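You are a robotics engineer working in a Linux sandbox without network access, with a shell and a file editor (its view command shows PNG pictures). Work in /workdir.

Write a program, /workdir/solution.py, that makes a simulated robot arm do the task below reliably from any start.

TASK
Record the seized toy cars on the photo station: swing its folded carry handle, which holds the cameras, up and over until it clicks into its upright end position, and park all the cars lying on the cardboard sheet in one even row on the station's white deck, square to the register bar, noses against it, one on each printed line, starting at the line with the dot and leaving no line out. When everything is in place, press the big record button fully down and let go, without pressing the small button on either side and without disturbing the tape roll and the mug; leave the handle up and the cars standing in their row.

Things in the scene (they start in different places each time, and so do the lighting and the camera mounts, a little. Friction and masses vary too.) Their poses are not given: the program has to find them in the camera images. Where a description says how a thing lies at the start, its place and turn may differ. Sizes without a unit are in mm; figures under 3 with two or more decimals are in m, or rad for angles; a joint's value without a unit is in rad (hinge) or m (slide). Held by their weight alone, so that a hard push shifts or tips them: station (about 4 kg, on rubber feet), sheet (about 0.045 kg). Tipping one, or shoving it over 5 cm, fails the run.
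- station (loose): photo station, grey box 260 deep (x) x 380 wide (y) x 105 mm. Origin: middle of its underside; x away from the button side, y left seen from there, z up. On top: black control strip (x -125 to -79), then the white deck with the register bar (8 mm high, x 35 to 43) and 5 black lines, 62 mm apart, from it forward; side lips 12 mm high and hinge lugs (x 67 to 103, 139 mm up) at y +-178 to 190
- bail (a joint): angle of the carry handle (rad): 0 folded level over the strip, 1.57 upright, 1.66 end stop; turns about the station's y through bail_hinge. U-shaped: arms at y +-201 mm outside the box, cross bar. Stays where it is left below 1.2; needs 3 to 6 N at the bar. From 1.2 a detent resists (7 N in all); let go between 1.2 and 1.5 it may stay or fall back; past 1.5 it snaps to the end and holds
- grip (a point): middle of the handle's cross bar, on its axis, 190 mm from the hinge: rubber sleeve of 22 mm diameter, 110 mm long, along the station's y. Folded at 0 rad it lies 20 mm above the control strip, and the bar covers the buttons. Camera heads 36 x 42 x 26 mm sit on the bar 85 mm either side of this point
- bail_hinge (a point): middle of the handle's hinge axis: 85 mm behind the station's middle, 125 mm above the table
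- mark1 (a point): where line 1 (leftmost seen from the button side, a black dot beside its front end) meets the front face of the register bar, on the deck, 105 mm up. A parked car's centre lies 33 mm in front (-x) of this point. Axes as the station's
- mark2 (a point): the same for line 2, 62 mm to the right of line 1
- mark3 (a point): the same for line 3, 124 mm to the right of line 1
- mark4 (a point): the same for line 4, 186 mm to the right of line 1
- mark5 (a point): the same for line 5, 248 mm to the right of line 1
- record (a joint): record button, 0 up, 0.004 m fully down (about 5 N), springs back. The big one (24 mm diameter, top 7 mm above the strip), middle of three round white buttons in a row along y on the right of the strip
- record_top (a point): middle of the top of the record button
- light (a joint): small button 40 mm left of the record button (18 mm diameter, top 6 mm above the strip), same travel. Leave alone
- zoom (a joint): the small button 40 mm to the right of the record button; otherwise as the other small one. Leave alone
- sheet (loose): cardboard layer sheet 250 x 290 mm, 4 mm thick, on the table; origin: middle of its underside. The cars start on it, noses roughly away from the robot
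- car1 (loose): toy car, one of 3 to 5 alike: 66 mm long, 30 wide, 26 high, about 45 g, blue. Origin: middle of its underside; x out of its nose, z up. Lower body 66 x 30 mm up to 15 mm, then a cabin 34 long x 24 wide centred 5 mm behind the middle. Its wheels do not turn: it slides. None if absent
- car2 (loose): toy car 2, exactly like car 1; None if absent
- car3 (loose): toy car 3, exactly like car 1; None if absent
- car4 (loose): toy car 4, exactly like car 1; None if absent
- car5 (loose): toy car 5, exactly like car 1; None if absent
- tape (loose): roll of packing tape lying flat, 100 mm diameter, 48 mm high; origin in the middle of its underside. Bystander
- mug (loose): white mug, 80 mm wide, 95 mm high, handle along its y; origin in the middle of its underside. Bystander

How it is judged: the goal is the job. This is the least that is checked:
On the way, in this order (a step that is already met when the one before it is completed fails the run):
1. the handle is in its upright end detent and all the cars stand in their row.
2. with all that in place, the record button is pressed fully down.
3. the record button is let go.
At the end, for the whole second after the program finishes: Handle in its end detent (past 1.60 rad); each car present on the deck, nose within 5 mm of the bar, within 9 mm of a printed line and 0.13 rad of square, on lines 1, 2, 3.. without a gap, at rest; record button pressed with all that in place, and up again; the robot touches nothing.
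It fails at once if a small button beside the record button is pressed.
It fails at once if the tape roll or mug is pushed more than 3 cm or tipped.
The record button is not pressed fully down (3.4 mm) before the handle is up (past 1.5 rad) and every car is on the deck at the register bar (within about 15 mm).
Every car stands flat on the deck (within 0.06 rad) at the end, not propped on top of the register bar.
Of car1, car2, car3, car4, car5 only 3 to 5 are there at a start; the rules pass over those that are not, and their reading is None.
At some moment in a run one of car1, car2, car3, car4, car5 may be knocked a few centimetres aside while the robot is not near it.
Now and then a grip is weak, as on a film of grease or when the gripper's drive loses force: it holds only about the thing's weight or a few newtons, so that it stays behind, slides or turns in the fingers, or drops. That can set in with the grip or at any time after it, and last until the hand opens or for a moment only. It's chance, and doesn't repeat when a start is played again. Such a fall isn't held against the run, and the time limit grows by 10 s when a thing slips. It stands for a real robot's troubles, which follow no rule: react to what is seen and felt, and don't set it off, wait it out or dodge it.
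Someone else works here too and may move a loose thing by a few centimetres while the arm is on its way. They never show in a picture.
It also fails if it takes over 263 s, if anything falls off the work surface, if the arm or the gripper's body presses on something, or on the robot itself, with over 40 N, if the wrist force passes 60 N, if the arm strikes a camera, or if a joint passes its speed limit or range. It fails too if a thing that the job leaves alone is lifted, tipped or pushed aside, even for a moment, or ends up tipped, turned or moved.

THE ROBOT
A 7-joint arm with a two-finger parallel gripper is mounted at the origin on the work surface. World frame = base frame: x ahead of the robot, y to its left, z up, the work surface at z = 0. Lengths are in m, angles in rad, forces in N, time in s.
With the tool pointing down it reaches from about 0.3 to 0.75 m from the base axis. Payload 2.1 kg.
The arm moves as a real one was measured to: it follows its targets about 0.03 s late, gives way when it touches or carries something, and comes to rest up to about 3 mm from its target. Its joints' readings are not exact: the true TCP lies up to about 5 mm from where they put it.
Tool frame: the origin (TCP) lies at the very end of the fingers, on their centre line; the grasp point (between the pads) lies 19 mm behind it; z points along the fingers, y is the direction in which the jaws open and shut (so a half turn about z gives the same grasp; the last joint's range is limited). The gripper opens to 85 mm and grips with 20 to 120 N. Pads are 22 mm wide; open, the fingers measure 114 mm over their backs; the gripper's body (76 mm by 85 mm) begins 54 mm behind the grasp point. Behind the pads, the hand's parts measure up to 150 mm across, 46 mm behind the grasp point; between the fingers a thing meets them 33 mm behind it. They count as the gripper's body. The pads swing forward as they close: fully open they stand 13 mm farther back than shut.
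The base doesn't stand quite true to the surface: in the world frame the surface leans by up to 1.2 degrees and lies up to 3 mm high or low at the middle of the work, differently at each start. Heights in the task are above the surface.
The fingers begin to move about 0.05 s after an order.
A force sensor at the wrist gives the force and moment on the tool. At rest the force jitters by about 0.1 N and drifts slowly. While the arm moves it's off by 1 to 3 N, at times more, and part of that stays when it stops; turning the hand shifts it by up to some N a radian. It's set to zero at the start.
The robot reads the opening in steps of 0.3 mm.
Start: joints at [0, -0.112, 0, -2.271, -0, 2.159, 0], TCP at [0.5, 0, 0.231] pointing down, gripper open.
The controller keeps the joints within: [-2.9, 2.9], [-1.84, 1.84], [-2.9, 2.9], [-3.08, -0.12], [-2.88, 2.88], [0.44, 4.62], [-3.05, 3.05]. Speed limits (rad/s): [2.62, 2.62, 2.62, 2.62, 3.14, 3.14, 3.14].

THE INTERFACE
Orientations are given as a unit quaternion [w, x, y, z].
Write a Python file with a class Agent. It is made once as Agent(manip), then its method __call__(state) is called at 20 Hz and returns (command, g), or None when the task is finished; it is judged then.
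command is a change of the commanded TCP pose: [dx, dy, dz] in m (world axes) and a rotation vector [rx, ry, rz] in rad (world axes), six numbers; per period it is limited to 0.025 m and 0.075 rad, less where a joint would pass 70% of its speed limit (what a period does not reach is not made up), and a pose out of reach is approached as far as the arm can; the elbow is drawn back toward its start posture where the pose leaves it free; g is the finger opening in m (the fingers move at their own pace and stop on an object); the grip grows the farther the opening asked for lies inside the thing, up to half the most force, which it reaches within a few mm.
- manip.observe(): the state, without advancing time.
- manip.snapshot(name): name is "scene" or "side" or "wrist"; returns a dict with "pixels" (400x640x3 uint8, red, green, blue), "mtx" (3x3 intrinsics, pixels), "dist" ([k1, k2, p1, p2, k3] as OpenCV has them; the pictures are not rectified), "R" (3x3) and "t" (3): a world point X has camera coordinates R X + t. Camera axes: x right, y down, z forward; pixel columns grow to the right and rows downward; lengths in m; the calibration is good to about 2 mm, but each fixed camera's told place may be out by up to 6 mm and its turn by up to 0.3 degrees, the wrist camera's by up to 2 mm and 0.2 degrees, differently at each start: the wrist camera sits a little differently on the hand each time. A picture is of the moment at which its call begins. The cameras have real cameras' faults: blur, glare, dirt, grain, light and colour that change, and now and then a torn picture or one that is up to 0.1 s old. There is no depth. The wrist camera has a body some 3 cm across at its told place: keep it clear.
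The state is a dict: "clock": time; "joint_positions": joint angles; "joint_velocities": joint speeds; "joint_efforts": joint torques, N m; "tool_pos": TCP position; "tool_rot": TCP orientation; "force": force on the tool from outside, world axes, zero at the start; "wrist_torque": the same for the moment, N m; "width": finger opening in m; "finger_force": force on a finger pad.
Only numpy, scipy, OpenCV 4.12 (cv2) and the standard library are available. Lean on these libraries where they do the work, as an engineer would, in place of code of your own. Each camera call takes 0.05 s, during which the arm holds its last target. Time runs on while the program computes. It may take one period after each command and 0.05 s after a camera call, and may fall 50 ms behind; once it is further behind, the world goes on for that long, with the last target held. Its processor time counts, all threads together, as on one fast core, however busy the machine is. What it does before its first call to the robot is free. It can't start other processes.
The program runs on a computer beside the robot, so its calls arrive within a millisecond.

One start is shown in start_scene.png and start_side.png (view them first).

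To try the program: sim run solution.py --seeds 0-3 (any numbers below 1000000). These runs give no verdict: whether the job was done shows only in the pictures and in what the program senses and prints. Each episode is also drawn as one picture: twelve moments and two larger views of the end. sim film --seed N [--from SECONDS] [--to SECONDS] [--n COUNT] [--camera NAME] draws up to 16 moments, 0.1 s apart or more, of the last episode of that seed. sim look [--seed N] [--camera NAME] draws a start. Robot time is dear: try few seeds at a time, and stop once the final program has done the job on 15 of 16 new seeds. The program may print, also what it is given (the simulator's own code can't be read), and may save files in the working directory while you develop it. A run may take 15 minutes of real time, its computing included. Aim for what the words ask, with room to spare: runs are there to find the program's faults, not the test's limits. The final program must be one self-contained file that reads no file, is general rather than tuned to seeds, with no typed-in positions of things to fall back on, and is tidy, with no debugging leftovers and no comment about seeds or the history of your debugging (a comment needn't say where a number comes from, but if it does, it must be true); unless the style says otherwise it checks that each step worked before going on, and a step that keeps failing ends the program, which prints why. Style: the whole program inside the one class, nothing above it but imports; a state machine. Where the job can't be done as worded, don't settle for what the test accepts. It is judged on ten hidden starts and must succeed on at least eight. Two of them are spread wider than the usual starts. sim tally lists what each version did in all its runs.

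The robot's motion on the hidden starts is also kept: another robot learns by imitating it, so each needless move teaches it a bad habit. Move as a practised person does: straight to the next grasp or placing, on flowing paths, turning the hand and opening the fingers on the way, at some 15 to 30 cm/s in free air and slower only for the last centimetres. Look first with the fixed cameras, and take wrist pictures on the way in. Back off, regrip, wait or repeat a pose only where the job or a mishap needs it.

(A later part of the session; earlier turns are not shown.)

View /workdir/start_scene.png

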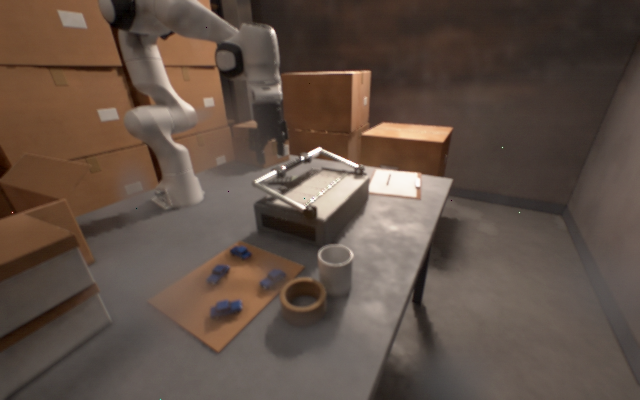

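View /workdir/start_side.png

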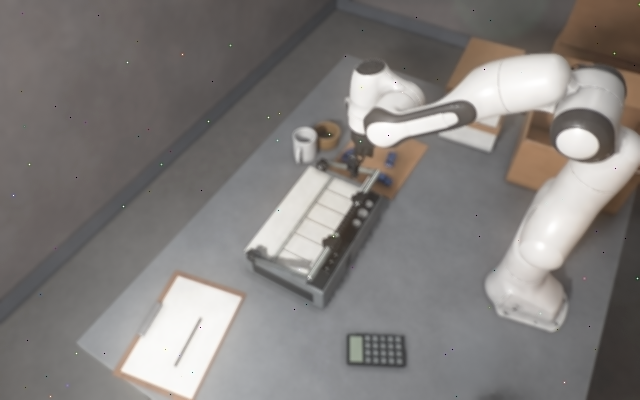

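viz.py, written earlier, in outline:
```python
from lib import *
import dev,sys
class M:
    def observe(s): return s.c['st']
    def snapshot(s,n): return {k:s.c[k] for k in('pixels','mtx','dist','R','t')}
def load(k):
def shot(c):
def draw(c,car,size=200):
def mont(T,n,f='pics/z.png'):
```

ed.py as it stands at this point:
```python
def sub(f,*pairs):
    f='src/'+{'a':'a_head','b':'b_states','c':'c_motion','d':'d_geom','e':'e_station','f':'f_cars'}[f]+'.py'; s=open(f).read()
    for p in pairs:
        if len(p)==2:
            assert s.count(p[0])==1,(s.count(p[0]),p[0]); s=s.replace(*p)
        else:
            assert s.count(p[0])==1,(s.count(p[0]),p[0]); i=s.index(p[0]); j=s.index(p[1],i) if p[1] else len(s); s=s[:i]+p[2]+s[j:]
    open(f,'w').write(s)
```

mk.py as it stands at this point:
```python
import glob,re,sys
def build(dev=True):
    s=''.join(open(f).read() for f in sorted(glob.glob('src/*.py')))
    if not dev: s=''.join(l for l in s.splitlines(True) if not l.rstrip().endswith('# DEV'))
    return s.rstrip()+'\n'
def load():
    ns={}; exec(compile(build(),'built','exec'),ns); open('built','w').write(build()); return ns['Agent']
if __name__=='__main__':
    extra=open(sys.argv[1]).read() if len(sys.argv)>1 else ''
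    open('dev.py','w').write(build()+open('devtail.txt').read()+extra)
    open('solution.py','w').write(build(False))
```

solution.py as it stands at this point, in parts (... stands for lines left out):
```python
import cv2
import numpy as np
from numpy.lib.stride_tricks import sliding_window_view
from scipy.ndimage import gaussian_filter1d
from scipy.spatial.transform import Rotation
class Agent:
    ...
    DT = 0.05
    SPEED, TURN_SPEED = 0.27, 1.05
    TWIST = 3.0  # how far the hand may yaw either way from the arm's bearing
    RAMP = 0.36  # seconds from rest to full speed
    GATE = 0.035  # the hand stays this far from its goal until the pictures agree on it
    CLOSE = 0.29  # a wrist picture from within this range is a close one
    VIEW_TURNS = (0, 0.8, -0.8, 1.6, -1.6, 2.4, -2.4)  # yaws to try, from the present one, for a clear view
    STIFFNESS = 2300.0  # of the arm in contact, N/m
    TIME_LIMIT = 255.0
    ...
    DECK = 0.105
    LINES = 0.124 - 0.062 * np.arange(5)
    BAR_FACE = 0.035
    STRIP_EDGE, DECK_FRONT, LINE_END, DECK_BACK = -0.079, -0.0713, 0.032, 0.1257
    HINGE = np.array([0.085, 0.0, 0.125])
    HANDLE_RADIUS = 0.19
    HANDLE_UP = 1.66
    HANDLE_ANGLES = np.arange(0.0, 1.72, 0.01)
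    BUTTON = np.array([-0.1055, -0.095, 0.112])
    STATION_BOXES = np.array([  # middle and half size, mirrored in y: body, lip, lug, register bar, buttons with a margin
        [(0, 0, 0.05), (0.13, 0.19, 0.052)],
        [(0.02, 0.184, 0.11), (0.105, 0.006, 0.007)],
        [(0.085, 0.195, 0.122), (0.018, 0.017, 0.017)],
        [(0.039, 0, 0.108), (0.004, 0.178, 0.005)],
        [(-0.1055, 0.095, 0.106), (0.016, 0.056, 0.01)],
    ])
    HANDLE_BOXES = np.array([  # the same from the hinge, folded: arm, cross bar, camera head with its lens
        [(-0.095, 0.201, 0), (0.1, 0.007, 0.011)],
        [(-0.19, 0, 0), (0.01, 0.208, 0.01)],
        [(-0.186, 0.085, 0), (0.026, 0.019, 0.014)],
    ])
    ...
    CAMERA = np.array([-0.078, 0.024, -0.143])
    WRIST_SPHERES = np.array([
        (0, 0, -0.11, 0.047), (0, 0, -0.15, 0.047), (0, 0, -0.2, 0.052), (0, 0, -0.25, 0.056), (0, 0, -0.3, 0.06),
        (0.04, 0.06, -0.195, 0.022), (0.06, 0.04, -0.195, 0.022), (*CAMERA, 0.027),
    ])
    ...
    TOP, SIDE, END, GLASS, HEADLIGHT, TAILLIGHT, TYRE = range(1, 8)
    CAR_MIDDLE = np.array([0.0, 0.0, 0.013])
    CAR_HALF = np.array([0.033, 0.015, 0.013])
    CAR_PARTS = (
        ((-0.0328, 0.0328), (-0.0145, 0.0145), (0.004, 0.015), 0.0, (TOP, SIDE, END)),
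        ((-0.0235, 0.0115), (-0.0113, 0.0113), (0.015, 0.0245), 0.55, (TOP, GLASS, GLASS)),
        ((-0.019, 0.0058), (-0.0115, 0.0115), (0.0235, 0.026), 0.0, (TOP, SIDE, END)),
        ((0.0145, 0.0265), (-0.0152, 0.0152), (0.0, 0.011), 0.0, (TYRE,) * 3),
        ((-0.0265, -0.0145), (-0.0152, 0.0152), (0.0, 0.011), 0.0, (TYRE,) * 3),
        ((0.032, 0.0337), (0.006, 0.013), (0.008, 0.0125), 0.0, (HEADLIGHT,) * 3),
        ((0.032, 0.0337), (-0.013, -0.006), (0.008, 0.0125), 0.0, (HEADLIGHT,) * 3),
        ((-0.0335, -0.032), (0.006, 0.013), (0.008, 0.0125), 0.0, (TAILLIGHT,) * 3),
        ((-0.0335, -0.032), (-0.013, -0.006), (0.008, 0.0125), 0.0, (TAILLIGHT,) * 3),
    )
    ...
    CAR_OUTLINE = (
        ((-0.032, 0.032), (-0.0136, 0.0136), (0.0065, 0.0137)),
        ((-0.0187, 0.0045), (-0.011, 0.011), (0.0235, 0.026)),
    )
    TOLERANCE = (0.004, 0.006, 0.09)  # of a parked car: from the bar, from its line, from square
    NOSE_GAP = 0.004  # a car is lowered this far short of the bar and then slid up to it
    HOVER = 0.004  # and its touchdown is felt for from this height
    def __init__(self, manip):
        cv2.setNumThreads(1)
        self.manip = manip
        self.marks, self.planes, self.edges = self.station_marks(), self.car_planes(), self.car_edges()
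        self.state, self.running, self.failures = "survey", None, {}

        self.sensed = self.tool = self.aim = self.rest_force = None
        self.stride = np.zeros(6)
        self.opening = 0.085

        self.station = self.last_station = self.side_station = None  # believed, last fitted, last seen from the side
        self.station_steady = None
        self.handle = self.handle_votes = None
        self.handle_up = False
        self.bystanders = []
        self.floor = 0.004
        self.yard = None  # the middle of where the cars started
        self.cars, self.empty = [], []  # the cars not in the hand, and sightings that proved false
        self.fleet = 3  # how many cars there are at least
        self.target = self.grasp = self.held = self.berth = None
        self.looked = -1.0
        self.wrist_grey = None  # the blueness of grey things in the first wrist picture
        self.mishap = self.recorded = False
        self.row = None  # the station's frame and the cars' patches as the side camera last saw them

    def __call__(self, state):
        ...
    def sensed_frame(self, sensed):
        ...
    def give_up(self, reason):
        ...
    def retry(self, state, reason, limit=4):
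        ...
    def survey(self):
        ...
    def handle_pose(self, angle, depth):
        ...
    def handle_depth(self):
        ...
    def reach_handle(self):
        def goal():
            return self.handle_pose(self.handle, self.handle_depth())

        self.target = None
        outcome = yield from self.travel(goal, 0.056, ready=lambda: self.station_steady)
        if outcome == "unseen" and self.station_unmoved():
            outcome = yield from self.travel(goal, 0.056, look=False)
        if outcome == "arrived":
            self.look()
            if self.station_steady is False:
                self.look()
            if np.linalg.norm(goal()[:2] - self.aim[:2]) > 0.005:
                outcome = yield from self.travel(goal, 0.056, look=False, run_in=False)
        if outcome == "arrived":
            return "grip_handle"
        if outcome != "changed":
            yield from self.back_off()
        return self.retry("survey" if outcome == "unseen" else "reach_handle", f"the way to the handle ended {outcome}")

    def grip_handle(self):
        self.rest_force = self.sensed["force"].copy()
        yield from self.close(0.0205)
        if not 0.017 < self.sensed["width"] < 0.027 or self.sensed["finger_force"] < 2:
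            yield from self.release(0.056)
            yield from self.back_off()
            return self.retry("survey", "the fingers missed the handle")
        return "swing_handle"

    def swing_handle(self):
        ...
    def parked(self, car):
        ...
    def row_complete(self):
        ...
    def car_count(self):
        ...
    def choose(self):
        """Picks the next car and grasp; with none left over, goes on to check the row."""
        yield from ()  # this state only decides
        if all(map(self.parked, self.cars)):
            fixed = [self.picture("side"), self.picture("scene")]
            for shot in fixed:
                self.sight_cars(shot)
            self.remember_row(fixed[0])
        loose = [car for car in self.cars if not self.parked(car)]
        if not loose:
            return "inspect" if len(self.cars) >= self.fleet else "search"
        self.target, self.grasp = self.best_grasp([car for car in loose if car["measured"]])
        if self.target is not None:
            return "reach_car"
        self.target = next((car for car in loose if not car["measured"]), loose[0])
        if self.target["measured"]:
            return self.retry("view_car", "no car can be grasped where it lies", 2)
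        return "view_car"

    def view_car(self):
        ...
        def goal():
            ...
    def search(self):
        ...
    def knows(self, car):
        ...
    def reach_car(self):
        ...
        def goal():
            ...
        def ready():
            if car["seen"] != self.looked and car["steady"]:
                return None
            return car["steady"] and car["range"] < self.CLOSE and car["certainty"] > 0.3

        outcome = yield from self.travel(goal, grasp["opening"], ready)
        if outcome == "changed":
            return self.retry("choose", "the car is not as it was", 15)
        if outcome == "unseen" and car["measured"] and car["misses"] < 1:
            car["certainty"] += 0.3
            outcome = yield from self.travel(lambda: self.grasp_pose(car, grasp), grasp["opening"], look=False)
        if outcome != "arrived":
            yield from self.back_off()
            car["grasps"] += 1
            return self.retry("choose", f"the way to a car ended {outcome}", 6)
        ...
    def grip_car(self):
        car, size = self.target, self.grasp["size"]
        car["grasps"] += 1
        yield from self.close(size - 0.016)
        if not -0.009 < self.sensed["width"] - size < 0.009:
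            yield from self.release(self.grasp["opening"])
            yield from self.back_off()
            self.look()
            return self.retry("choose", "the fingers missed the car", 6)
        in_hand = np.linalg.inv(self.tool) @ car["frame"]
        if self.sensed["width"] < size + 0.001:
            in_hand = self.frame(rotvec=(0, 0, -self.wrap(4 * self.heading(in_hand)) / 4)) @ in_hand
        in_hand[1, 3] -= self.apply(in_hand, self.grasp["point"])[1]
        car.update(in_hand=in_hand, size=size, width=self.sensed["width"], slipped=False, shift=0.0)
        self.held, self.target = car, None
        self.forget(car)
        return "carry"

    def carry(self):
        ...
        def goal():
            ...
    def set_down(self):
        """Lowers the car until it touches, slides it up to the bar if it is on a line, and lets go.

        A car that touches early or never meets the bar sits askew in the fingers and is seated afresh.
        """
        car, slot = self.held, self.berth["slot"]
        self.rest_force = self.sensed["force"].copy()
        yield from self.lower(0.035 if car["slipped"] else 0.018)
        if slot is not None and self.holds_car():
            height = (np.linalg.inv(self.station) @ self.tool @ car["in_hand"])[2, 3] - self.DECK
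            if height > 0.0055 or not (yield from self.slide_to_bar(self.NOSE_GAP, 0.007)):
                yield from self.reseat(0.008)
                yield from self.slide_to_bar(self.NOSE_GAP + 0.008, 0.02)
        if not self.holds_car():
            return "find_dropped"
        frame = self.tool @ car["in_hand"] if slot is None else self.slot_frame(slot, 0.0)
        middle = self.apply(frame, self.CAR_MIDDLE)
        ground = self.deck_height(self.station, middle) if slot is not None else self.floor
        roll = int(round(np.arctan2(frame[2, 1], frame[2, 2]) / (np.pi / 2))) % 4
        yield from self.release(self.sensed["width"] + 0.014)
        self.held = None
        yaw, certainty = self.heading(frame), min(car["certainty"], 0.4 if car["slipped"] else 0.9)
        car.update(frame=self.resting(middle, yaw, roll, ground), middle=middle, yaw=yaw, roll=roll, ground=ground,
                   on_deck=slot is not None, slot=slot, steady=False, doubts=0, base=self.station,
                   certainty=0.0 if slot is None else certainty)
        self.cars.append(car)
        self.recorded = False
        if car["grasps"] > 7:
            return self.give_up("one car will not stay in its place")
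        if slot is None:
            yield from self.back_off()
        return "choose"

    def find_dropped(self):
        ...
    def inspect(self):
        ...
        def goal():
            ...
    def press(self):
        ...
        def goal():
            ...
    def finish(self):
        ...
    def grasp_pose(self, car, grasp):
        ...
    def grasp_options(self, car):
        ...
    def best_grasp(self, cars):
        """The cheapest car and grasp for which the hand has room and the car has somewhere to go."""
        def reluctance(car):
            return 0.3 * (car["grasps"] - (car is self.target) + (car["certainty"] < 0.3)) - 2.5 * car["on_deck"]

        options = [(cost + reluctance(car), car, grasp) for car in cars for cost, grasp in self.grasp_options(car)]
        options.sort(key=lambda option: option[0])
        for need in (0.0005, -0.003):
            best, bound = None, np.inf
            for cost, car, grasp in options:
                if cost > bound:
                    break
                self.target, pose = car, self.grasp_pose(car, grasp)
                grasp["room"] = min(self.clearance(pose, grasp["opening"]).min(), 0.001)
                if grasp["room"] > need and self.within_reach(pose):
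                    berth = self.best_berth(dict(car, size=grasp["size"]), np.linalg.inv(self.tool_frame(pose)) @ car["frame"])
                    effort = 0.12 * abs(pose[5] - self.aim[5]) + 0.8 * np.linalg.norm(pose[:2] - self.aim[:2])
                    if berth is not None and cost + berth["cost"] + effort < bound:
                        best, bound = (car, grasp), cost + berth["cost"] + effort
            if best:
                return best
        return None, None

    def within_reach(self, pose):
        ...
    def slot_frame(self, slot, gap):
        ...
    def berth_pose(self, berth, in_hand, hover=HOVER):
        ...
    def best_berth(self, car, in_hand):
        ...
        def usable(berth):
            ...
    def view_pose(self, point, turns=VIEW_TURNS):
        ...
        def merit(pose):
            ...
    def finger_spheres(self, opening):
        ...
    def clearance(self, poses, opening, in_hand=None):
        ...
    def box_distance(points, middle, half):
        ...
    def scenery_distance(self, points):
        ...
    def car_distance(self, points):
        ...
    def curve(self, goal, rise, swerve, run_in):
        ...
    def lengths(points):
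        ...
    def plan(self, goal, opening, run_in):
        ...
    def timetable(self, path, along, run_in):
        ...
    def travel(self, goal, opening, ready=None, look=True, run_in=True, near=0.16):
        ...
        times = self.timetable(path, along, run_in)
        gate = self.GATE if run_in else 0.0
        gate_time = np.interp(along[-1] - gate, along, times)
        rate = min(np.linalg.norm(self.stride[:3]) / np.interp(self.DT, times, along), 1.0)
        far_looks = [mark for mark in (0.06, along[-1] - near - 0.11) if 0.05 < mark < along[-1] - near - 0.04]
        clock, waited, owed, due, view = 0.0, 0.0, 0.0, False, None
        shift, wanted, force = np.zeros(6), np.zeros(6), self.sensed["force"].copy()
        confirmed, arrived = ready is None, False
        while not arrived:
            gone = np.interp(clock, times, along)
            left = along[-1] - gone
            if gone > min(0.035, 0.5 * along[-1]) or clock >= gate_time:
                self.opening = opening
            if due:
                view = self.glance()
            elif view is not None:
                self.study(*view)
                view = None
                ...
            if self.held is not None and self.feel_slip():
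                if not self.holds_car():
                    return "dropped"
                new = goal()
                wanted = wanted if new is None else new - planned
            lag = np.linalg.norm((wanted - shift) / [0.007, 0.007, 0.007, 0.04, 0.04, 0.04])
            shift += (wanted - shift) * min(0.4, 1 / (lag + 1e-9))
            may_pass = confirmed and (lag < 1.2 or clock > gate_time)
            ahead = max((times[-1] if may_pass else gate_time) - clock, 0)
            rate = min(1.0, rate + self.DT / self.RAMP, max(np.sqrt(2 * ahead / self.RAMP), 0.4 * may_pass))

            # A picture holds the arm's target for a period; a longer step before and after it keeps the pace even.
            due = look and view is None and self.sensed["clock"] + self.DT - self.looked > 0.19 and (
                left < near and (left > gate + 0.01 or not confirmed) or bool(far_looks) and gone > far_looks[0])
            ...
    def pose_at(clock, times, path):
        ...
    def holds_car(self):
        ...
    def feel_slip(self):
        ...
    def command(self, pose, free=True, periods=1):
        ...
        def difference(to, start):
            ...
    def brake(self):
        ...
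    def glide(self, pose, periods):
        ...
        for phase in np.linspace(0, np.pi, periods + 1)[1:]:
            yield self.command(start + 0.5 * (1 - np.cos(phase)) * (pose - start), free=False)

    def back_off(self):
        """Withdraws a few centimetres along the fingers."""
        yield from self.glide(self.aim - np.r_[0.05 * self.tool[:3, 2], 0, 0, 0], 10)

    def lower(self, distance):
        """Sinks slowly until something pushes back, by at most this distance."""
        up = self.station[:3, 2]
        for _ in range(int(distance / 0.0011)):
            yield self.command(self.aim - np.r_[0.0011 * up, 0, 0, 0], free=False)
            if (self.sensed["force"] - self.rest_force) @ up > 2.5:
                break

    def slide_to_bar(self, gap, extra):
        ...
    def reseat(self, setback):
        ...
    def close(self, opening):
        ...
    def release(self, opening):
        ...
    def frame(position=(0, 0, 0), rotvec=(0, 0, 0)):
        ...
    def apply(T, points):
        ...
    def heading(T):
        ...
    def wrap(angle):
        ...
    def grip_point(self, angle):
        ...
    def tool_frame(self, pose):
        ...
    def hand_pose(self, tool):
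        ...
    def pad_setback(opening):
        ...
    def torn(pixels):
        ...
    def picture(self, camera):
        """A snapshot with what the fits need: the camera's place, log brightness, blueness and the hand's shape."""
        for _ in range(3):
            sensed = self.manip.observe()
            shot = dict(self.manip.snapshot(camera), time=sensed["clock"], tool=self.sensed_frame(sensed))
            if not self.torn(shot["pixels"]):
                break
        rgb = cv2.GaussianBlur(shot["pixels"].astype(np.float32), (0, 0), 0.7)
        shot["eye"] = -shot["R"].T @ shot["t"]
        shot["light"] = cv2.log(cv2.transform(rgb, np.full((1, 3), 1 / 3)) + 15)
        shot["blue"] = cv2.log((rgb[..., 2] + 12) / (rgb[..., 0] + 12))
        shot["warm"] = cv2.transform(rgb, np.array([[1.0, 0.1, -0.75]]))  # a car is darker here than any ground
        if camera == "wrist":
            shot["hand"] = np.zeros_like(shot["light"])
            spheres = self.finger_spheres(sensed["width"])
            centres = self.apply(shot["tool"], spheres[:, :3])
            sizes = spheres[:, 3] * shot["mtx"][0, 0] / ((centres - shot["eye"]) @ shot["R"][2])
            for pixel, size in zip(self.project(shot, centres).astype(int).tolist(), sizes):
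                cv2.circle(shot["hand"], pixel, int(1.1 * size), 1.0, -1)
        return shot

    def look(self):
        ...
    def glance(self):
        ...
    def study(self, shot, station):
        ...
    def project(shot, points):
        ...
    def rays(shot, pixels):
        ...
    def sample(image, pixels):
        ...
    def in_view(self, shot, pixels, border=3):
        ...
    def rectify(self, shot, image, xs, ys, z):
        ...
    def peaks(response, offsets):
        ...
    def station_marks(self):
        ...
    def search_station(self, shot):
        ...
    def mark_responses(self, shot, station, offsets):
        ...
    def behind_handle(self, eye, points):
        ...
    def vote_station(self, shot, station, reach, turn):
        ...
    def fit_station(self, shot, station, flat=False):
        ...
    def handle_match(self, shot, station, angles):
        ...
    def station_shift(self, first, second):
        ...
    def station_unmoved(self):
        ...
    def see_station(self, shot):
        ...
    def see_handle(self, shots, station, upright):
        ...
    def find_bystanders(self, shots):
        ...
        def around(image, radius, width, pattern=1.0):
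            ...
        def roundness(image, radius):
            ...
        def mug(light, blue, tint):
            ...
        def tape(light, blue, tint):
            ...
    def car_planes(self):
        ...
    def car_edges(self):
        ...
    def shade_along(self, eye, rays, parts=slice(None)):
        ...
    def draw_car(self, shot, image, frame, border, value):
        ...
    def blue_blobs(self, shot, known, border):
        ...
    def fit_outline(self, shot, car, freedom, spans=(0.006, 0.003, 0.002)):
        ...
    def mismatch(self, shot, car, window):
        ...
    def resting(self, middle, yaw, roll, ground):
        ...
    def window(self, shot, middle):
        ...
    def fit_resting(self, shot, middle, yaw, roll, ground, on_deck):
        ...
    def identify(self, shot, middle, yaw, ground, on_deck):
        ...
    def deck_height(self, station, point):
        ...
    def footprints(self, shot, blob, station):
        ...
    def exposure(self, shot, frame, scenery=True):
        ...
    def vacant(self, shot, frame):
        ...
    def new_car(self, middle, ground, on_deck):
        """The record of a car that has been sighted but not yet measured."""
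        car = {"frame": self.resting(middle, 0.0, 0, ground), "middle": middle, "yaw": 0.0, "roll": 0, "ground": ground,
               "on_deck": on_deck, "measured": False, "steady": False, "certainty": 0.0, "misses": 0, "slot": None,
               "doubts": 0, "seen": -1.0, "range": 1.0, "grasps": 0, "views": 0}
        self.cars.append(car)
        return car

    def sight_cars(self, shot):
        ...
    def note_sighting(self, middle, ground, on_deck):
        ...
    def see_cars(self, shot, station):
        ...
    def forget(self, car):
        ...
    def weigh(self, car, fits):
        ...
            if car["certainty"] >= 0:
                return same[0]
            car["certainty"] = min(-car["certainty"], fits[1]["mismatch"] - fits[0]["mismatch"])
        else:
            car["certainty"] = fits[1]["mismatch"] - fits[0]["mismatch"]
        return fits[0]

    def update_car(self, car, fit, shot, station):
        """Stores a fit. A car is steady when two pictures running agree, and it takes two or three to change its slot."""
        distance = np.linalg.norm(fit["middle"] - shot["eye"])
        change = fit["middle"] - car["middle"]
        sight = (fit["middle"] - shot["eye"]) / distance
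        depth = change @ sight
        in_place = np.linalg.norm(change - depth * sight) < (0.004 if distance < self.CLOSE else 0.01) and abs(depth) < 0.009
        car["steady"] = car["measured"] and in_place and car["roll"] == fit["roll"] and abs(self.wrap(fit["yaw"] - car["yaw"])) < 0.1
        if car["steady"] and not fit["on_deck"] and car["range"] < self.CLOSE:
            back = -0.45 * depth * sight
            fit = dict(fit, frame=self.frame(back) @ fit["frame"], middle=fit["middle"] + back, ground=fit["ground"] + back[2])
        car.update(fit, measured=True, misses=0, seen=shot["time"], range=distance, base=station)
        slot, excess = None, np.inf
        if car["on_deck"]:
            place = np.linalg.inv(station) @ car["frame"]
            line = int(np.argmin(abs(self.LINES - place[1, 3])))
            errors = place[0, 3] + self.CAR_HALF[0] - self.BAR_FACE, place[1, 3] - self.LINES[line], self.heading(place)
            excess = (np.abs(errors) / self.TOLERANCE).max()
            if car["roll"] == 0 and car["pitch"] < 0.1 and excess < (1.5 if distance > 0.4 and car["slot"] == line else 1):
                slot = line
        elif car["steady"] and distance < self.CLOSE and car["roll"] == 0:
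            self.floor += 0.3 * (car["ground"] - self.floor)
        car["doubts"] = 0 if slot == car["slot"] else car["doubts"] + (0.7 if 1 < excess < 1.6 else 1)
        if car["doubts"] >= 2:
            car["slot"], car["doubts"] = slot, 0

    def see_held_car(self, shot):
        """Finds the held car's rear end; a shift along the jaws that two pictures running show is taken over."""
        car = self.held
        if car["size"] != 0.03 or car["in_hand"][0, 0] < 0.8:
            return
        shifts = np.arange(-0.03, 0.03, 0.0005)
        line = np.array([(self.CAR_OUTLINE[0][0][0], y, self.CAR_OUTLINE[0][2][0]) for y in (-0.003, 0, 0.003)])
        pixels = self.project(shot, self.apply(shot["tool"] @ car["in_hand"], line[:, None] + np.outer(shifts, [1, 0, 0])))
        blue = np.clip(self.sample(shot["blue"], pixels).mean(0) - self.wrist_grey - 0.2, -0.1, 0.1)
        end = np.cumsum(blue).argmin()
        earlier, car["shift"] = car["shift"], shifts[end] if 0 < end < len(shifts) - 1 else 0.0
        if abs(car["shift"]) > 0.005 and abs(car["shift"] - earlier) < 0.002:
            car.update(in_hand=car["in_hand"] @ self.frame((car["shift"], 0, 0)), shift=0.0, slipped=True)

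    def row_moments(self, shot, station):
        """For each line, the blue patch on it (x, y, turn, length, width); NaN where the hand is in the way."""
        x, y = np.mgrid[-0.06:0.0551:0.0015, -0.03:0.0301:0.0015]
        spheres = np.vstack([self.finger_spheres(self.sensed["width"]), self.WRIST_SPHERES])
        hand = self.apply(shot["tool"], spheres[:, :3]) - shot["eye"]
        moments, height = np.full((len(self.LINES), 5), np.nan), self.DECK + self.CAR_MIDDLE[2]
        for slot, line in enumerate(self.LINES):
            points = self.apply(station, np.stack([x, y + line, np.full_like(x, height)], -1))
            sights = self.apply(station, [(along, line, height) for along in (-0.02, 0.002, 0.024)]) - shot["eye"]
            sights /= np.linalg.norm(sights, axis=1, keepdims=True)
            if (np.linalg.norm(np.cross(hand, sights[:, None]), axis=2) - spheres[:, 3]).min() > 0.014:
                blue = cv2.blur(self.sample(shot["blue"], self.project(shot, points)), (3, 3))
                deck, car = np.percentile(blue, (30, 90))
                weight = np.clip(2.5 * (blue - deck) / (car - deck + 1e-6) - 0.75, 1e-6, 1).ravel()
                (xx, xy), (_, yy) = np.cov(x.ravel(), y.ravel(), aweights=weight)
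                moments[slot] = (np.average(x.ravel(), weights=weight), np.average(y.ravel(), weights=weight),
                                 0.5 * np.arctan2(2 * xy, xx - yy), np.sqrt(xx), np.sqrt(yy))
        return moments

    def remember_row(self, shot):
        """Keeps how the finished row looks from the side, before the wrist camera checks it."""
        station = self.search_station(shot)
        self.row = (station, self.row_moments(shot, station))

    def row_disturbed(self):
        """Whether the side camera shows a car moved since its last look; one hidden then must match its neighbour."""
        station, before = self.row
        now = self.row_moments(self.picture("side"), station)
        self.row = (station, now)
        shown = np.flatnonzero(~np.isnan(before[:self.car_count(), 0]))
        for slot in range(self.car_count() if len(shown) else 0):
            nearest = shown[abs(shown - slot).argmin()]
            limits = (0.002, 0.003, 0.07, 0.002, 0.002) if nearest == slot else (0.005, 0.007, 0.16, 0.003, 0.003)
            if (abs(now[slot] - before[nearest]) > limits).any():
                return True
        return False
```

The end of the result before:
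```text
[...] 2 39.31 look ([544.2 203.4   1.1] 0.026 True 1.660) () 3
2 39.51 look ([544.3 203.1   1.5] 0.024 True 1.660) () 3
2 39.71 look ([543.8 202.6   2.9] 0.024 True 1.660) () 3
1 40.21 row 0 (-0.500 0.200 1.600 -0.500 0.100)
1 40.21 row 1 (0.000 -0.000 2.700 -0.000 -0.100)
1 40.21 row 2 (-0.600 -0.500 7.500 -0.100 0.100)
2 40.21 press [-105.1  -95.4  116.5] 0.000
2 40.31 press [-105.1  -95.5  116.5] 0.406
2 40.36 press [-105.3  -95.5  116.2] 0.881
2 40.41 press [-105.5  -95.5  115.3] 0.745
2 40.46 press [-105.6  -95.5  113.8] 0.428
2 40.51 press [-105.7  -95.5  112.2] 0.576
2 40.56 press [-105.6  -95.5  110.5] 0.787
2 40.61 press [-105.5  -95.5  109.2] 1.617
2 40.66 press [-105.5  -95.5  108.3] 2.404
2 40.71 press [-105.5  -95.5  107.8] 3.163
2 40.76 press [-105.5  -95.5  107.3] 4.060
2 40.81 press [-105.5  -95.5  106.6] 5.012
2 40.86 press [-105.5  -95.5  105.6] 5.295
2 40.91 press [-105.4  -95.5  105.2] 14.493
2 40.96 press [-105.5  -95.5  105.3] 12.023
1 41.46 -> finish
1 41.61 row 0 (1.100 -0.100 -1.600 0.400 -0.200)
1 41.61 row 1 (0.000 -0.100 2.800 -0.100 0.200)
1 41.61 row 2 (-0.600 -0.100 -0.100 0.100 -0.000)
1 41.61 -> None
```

```bash
cd /workdir && cat > t30.py <<'E'
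from viz import *
import re
for k in range(5,30):
    try: log,pics=load(k)
    except Exception as e: continue
    L=open(f'runs/{k}.txt').read().split('\n')
    for i,l in enumerate(L):
        if ' grip ' in l:
            p=l.split(); t=float(p[1]); w=float(p[3]); f=float(p[4]); q7=float(re.search(r'q7 (\S+)',l)[1])
            if w>31: continue
            before=[c for c in pics if c['time']<t and c['name']=='wrist' and c.get('cars')]
            after=[c for c in pics if c['time']>t and c.get('held')]
            if not before or not after: continue
            ih=after[0]['held']['in_hand']; 
            tm=[float(x.split()[1]) for x in L[i:] if ' touch ' in x]
            if not tm: continue
            sl=[c for c in pics if c['time']>tm[0] and c.get('cars')]
            # hand yaw vs car
            st=min(log,key=lambda r:abs((r[0] if not isinstance(r,dict) else r.get('clock',r.get('t',0)))-t))
            if k==5 and i<200: print(type(st), st if not isinstance(st,dict) else list(st))
            break
    break
E
python3 t30.py; grep -n "def trace" -A14 dev.py; grep -n "def report" -A12 dev.py
```

```text
1623:    def trace(self):
1624-        self.__dict__.setdefault('log', []).append((self.sensed, self.aim.copy(), self.state, self.opening))
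1625-    def dump(self):
1626-        import pickle, os
1627-        k = len([f for f in os.listdir('runs') if f.endswith('.pkl')])
1628-        open(f'runs/{k}.txt', 'w').write(''.join(f'{lv} {t:.2f} ' + ' '.join(map(f, a)) + '\n' for lv, t, a, f in self.lines))
1629-        for p in self.pics: p['pixels'] = cv2.imencode('.jpg', p['pixels'], [cv2.IMWRITE_JPEG_QUALITY, 95, cv2.IMWRITE_JPEG_SAMPLING_FACTOR, cv2.IMWRITE_JPEG_SAMPLING_FACTOR_444])[1]
1630-        pickle.dump((self.log, self.pics), open(f'runs/{k}.pkl', 'wb'))
1631-        print('run', k)
1618:    def report(self, shot, station):
1619-        import copy
1620-        self.pics[-1].update(station=station, cars=copy.deepcopy(self.cars), held=copy.deepcopy(self.held))
1621-        self.note('look', None if station is None else (station[:3, 3] * 1e3, self.heading(station), self.station_steady, self.handle),
1622-                  [('T' if c is self.target else '', c['middle'] * 1e3, c['yaw'], c['roll'], c.get('share', 0.), c['certainty'], 'S' if c['steady'] else '-', c['slot']) for c in self.cars if c['seen'] == shot['time'] and c['slot'] is None], len(self.cars), level=2)
1623-    def trace(self):
1624-        self.__dict__.setdefault('log', []).append((self.sensed, self.aim.copy(), self.state, self.opening))
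1625-    def dump(self):
1626-        import pickle, os
1627-        k = len([f for f in os.listdir('runs') if f.endswith('.pkl')])
1628-        open(f'runs/{k}.txt', 'w').write(''.join(f'{lv} {t:.2f} ' + ' '.join(map(f, a)) + '\n' for lv, t, a, f in self.lines))
1629-        for p in self.pics: p['pixels'] = cv2.imencode('.jpg', p['pixels'], [cv2.IMWRITE_JPEG_QUALITY, 95, cv2.IMWRITE_JPEG_SAMPLING_FACTOR, cv2.IMWRITE_JPEG_SAMPLING_FACTOR_444])[1]
1630-        pickle.dump((self.log, self.pics), open(f'runs/{k}.pkl', 'wb'))
Traceback (most recent call last):
  File "/workdir/t30.py", line 19, in <module>
    st=min(log,key=lambda r:abs((r[0] if not isinstance(r,dict) else r.get('clock',r.get('t',0)))-t))
  File "/workdir/t30.py", line 19, in <lambda>
    st=min(log,key=lambda r:abs((r[0] if not isinstance(r,dict) else r.get('clock',r.get('t',0)))-t))
                                ~~~~~~~~~~~~~~~~~~~~~~~~~~~~~~~~~~~~~~~~~~~~~~~~~~~~~~~~~~~~~~~~~^~
TypeError: unsupported operand type(s) for -: 'dict' and 'float'
```

```bash
cd /workdir && cat > t30.py <<'E'
from viz import *
import re
R=[]
for k in range(8,30):
    log,pics=pickle.load(open(f'runs/{k}.pkl','rb'))
    L=open(f'runs/{k}.txt').read().split('\n')
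    for i,l in enumerate(L):
        if ' grip ' in l:
            p=l.split(); t=float(p[1]); w=float(p[3]); f=float(p[4]); q7=float(re.search(r'q7 (\S+)',l)[1])
            if w>31 or w<26: continue
            before=[c for c in pics if c['time']<t and c['name']=='wrist' and c.get('cars')]
            st=min(log,key=lambda r:abs(r[0]['clock']-t))[0]; T=a.sensed_frame(st)
            if not before: continue
            car=min(before[-1]['cars'],key=lambda c:np.linalg.norm(c['middle']-T[:3,3]))
            ih=np.linalg.inv(T)@car['frame']; h=a.heading(ih)
            tl=[x for x in L[i:] if ' touch ' in x]
            if not tl or abs(h)>.5: continue
            tm=float(tl[0].split()[1]); y=float(tl[0].replace(']','').split()[-2]); slot=int(round((124-y)/62))
            w2=min(log,key=lambda r:abs(r[0]['clock']-tm+.3))[0]
            ys=[float(x.split()[6]) for x in L if ' deck ' in x and float(x.split()[1])>tm and int(x.split()[3])==slot][:5]
            if ys: R.append((k,t,w,f,w2['width']*1e3,w2['finger_force'],q7,h,ih[1,3]*1e3,np.median(ys)))
R=np.array(R); np.set_printoptions(precision=3); print(R[np.argsort(-abs(R[:,-1]))][:22]); print(len(R),R.mean(0),R.std(0)); print(R[np.argsort(-R[:,2])][:10])
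E
python3 t30.py
```

```text
[[16.    11.31  28.025 60.143 27.73  59.19  -1.544  0.002  0.075 -0.138]
 [16.    24.41  27.73  59.133 27.73  59.19  -1.521  0.002 -3.042 -0.138]
 [16.    17.76  28.32  61.184 27.73  59.19  -1.306  0.002 -0.329 -0.138]
 [27.    28.36  28.91  55.194 28.91  55.33  -3.014 -0.157 -0.592  0.104]
 [21.    25.5   28.615 56.799 28.615 56.909  2.873  0.132 -0.269 -0.068]
 [21.     9.05  28.025 61.144 28.025 61.161  0.476  0.002  0.956  0.051]
 [14.     8.82  28.025 59.793 28.025 59.835  0.496  0.015  1.311  0.043]
 [21.    16.85  28.025 60.497 29.205 19.43  -1.097  0.002  0.13   0.038]
 [28.    40.71  28.32  60.492 28.32  60.545  2.874  0.055 -0.091 -0.038]
 [28.     9.01  28.32  60.474 28.32  60.533  0.428  0.002  0.82   0.036]
 [28.    16.41  28.025 61.007 28.025 61.069 -0.879  0.002 -0.209  0.035]
 [23.     8.51  28.025 61.227 28.025 61.264  2.196  0.002  0.731  0.033]
 [20.    14.85  28.32  61.971 28.32  62.065  0.651 -0.009  0.243  0.032]
 [28.    22.91  28.32  61.729 28.32  61.771 -0.83   0.002 -0.101  0.031]
 [14.    17.38  28.025 61.943 28.025 62.026  0.439  0.016  1.067  0.03 ]
 [12.    19.28  28.025 61.933 28.025 61.99  -1.964  0.002 -0.649  0.03 ]
 [18.    30.94  28.32  62.426 28.32  62.507 -2.663 -0.007 -0.587  0.03 ]
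 [18.    23.29  28.025 60.049 28.025 60.052 -2.566 -0.009 -0.438  0.03 ]
 [24.     8.53  28.025 61.355 28.025 61.399  2.191  0.002  0.693  0.029]
 [28.    30.96  28.025 62.233 28.025 62.307  2.725  0.002  0.186  0.028]
 [14.    32.27  28.32  63.565 28.32  63.577  0.311  0.013 -0.198  0.027]
 [14.    26.73  28.025 62.55  28.32  63.577  2.745  0.015 -0.03   0.027]]
86 [18.279 24.083 28.114 60.901 28.255 57.624  0.144  0.003  0.156  0.007] [ 6.326 11.939  0.221  1.233  0.613 12.487  1.826  0.026  0.921  0.034]
[[27.    28.36  28.91  55.194 28.91  55.33  -3.014 -0.157 -0.592  0.104]
 [21.    25.5   28.615 56.799 28.615 56.909  2.873  0.132 -0.269 -0.068]
 [15.    30.93  28.615 60.126 28.615 60.228 -2.222 -0.01   0.119  0.018]
 [ 8.     9.26  28.32  59.609 28.32  59.689  0.605  0.002  1.149  0.007]
 [13.    26.6   28.32  60.511 32.155 63.498 -2.149  0.013  0.224  0.017]
 [14.    32.27  28.32  63.565 28.32  63.577  0.311  0.013 -0.198  0.027]
 [ 9.    24.72  28.32  60.194 28.32  60.288 -2.117  0.001 -1.113 -0.006]
 [ 9.     9.38  28.32  62.154 28.32  62.281 -1.083  0.002  0.325  0.   ]
 [20.    14.85  28.32  61.971 28.32  62.065  0.651 -0.009  0.243  0.032]
 [17.    52.13  28.32  62.779 28.32  62.825  2.903  0.009  0.112 -0.011]]
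```

```bash
cd /workdir && python3 - <<'E'
from ed import sub
sub('f',
 ('    def remember_row(self, shot):',None,'''    def row_disturbed(self):
        """Whether the side camera shows a car moved since its last look; one hidden then must match its neighbour."""
        earlier, self.row = self.row, self.picture("side")
        station, sure = self.fit_station(self.row, self.station, flat=True)
        before, now = (self.row_moments(shot, station if sure else self.station) for shot in (earlier, self.row))
        shown = np.flatnonzero(~np.isnan(before[:self.car_count(), 0]))
        for slot in range(self.car_count() if len(shown) else 0):
            nearest = shown[abs(shown - slot).argmin()]
            limits = (0.002, 0.003, 0.09, 0.002, 0.002) if nearest == slot else (0.005, 0.007, 0.16, 0.003, 0.003)
            self.note('row', slot, ((now[slot] - before[nearest]) * [1e3, 1e3, 100, 1e3, 1e3]).round(1).tolist(), sure)  # DEV
            if (abs(now[slot] - before[nearest]) > limits).any():
                return True
        return False
'''),
 ('spheres = np.vstack([self.finger_spheres(self.sensed["width"]), self.WRIST_SPHERES])','spheres = np.vstack([self.finger_spheres(shot["width"]), self.WRIST_SPHERES])'),
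 ('"doubts": 0, "seen": -1.0, "range": 1.0, "grasps": 0, "views": 0}','"doubts": 0, "seen": -1.0, "range": 1.0, "grasps": 0, "views": 0, "failed": []}'),
 ('    def update_car(self, car, fit, shot, station):','    def see_held_car','''    def update_car(self, car, fit, shot, station):
        """Stores a fit. A car is steady when two pictures running agree, and it takes two or three to change its slot."""
        distance = np.linalg.norm(fit["middle"] - shot["eye"])
        slot, excess = None, np.inf
        if fit["on_deck"]:
            place = np.linalg.inv(station) @ fit["frame"]
            line = int(np.argmin(abs(self.LINES - place[1, 3])))
            errors = place[0, 3] + self.CAR_HALF[0] - self.BAR_FACE, place[1, 3] - self.LINES[line], self.heading(place)
            self.note('deck', line, errors[0] * 1e3, errors[1] * 1e3, errors[2], 'range', distance, 'share', fit['share'], level=2)  # DEV
            excess = (np.abs(errors) / self.TOLERANCE).max()
            if fit["roll"] == 0 and fit["pitch"] < 0.1 and excess < (1.5 if distance > 0.4 and car["slot"] == line else 1):
                slot = line
        car["doubts"] = 0 if slot == car["slot"] else car["doubts"] + (0.7 if 1 < excess < 1.6 else 1)
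        if car["doubts"] >= 2:
            car["slot"], car["doubts"] = slot, 0
        elif car["slot"] is not None and excess > 2.5:  # in glare, the outline may have caught on the car's shadow
            return

        change = fit["middle"] - car["middle"]
        sight = (fit["middle"] - shot["eye"]) / distance
        depth = change @ sight
        in_place = np.linalg.norm(change - depth * sight) < (0.004 if distance < self.CLOSE else 0.01) and abs(depth) < 0.009
        car["steady"] = car["measured"] and in_place and car["roll"] == fit["roll"] and abs(self.wrap(fit["yaw"] - car["yaw"])) < 0.1
        if car["steady"] and not fit["on_deck"] and car["range"] < self.CLOSE:
            back = -0.45 * depth * sight
            fit = dict(fit, frame=self.frame(back) @ fit["frame"], middle=fit["middle"] + back, ground=fit["ground"] + back[2])
        car.update(fit, measured=True, misses=0, seen=shot["time"], range=distance, base=station)
        if car["steady"] and not car["on_deck"] and distance < self.CLOSE and car["roll"] == 0:
            self.floor += 0.3 * (car["ground"] - self.floor)

'''))
sub('d',('time=sensed["clock"], tool=self.sensed_frame(sensed))','time=sensed["clock"], tool=self.sensed_frame(sensed), width=sensed["width"])'),
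 ('self.finger_spheres(sensed["width"])','self.finger_spheres(shot["width"])'))
sub('b',('self.remember_row(fixed[0])','self.row = fixed[0]'),
 ("# the station's frame and the cars' patches as the side camera last saw them","# the side camera's last picture of the finished row"),
 ('''            car["grasps"] += 1
            return self.retry("choose", f"the way to a car ended {outcome}", 6)''','''            car["failed"].append(grasp)
            return self.retry("choose", f"the way to a car ended {outcome}", 8)'''),
 ('''            yield from self.back_off()
            self.look()
            return self.retry("choose", "the fingers missed''','''            yield from self.back_off()
            car["failed"].append(self.grasp)
            self.look()
            return self.retry("choose", "the fingers missed'''),
 ('''        if self.sensed["width"] < size + 0.001:
            in_hand = self.frame(rotvec=(0, 0, -self.wrap(4 * self.heading(in_hand)) / 4)) @ in_hand
''','''        if self.sensed["width"] < size + 0.001:  # the pads square a car up, but their friction keeps part of a skew
            skew = self.wrap(4 * self.heading(in_hand)) / 4
            in_hand = self.frame(rotvec=(0, 0, np.clip(0.6 * skew, -0.1, 0.1) - skew)) @ in_hand
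'''),
 ('slipped=False, shift=0.0)','slipped=False, shift=0.0, failed=[])'),
 ('self.lower(0.035 if car["slipped"] else 0.018)','self.lower(0.035, 5.0) if car["slipped"] else self.lower(0.018, 2.5)'))
sub('c',('''    def lower(self, distance):
        """Sinks slowly until something pushes back, by at most this distance."""''','''    def lower(self, distance, force):
        """Sinks slowly until something pushes back with this force, by at most this distance."""'''),
 ('self.rest_force) @ up > 2.5:','self.rest_force) @ up > force:'),
 ('''        def reluctance(car):
            return 0.3 * (car["grasps"] - (car is self.target) + (car["certainty"] < 0.3)) - 2.5 * car["on_deck"]

        options = [(cost + reluctance(car), car, grasp)''','''        def reluctance(car, grasp):
            alike = sum(1.5 + 2.5 * (failed["turn"] == grasp["turn"] and failed["tilt"] == grasp["tilt"])
                        for failed in car["failed"] if failed["size"] == grasp["size"])
            return alike + 0.3 * (car["grasps"] - (car is self.target) + (car["certainty"] < 0.3)) - 2.5 * car["on_deck"]

        options = [(cost + reluctance(car, grasp), car, grasp)'''),
 ('''        confirmed, arrived = ready is None, False
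''','''        confirmed, arrived = ready is None, False
        in_the_open = self.clearance(self.aim, max(opening, self.sensed["width"]))[0] > 0.02
'''),
 ('if gone > min(0.035, 0.5 * along[-1]) or clock >= gate_time:','if in_the_open or gone > min(0.035, 0.5 * along[-1]) or clock >= gate_time:'),
 ('may_pass = confirmed and (lag < 1.2 or clock > gate_time)','may_pass = confirmed and (lag < 1.2 and self.sensed["width"] > opening - 0.015 or clock > gate_time)'))
E
python3 mk.py; awk 'length>135' solution.py; python3 - <<'E'
from viz import *
log,pics=load(27)
print([(round(r[0]['clock'],2),round(r[0]['width']*1e3),round(r[3]*1e3)) for r in log if 33.6<r[0]['clock']<35])
E
```

View /workdir/pics/film_78_135.png

```text
[(33.61, 0, 0), (33.71, 0, 0), (33.76, 0, 0), (33.81, 0, 0), (33.91, 0, 0), (33.96, 0, 0), (34.01, 0, 0), (34.11, 0, 44), (34.16, 6, 44), (34.21, 13, 44), (34.26, 21, 44), (34.31, 28, 44), (34.36, 36, 44), (34.41, 43, 44), (34.46, 44, 44), (34.51, 44, 44), (34.56, 44, 44), (34.61, 44, 44), (34.66, 44, 44), (34.71, 44, 44), (34.76, 44, 44), (34.81, 44, 44), (34.91, 44, 44), (34.96, 44, 44)]
```

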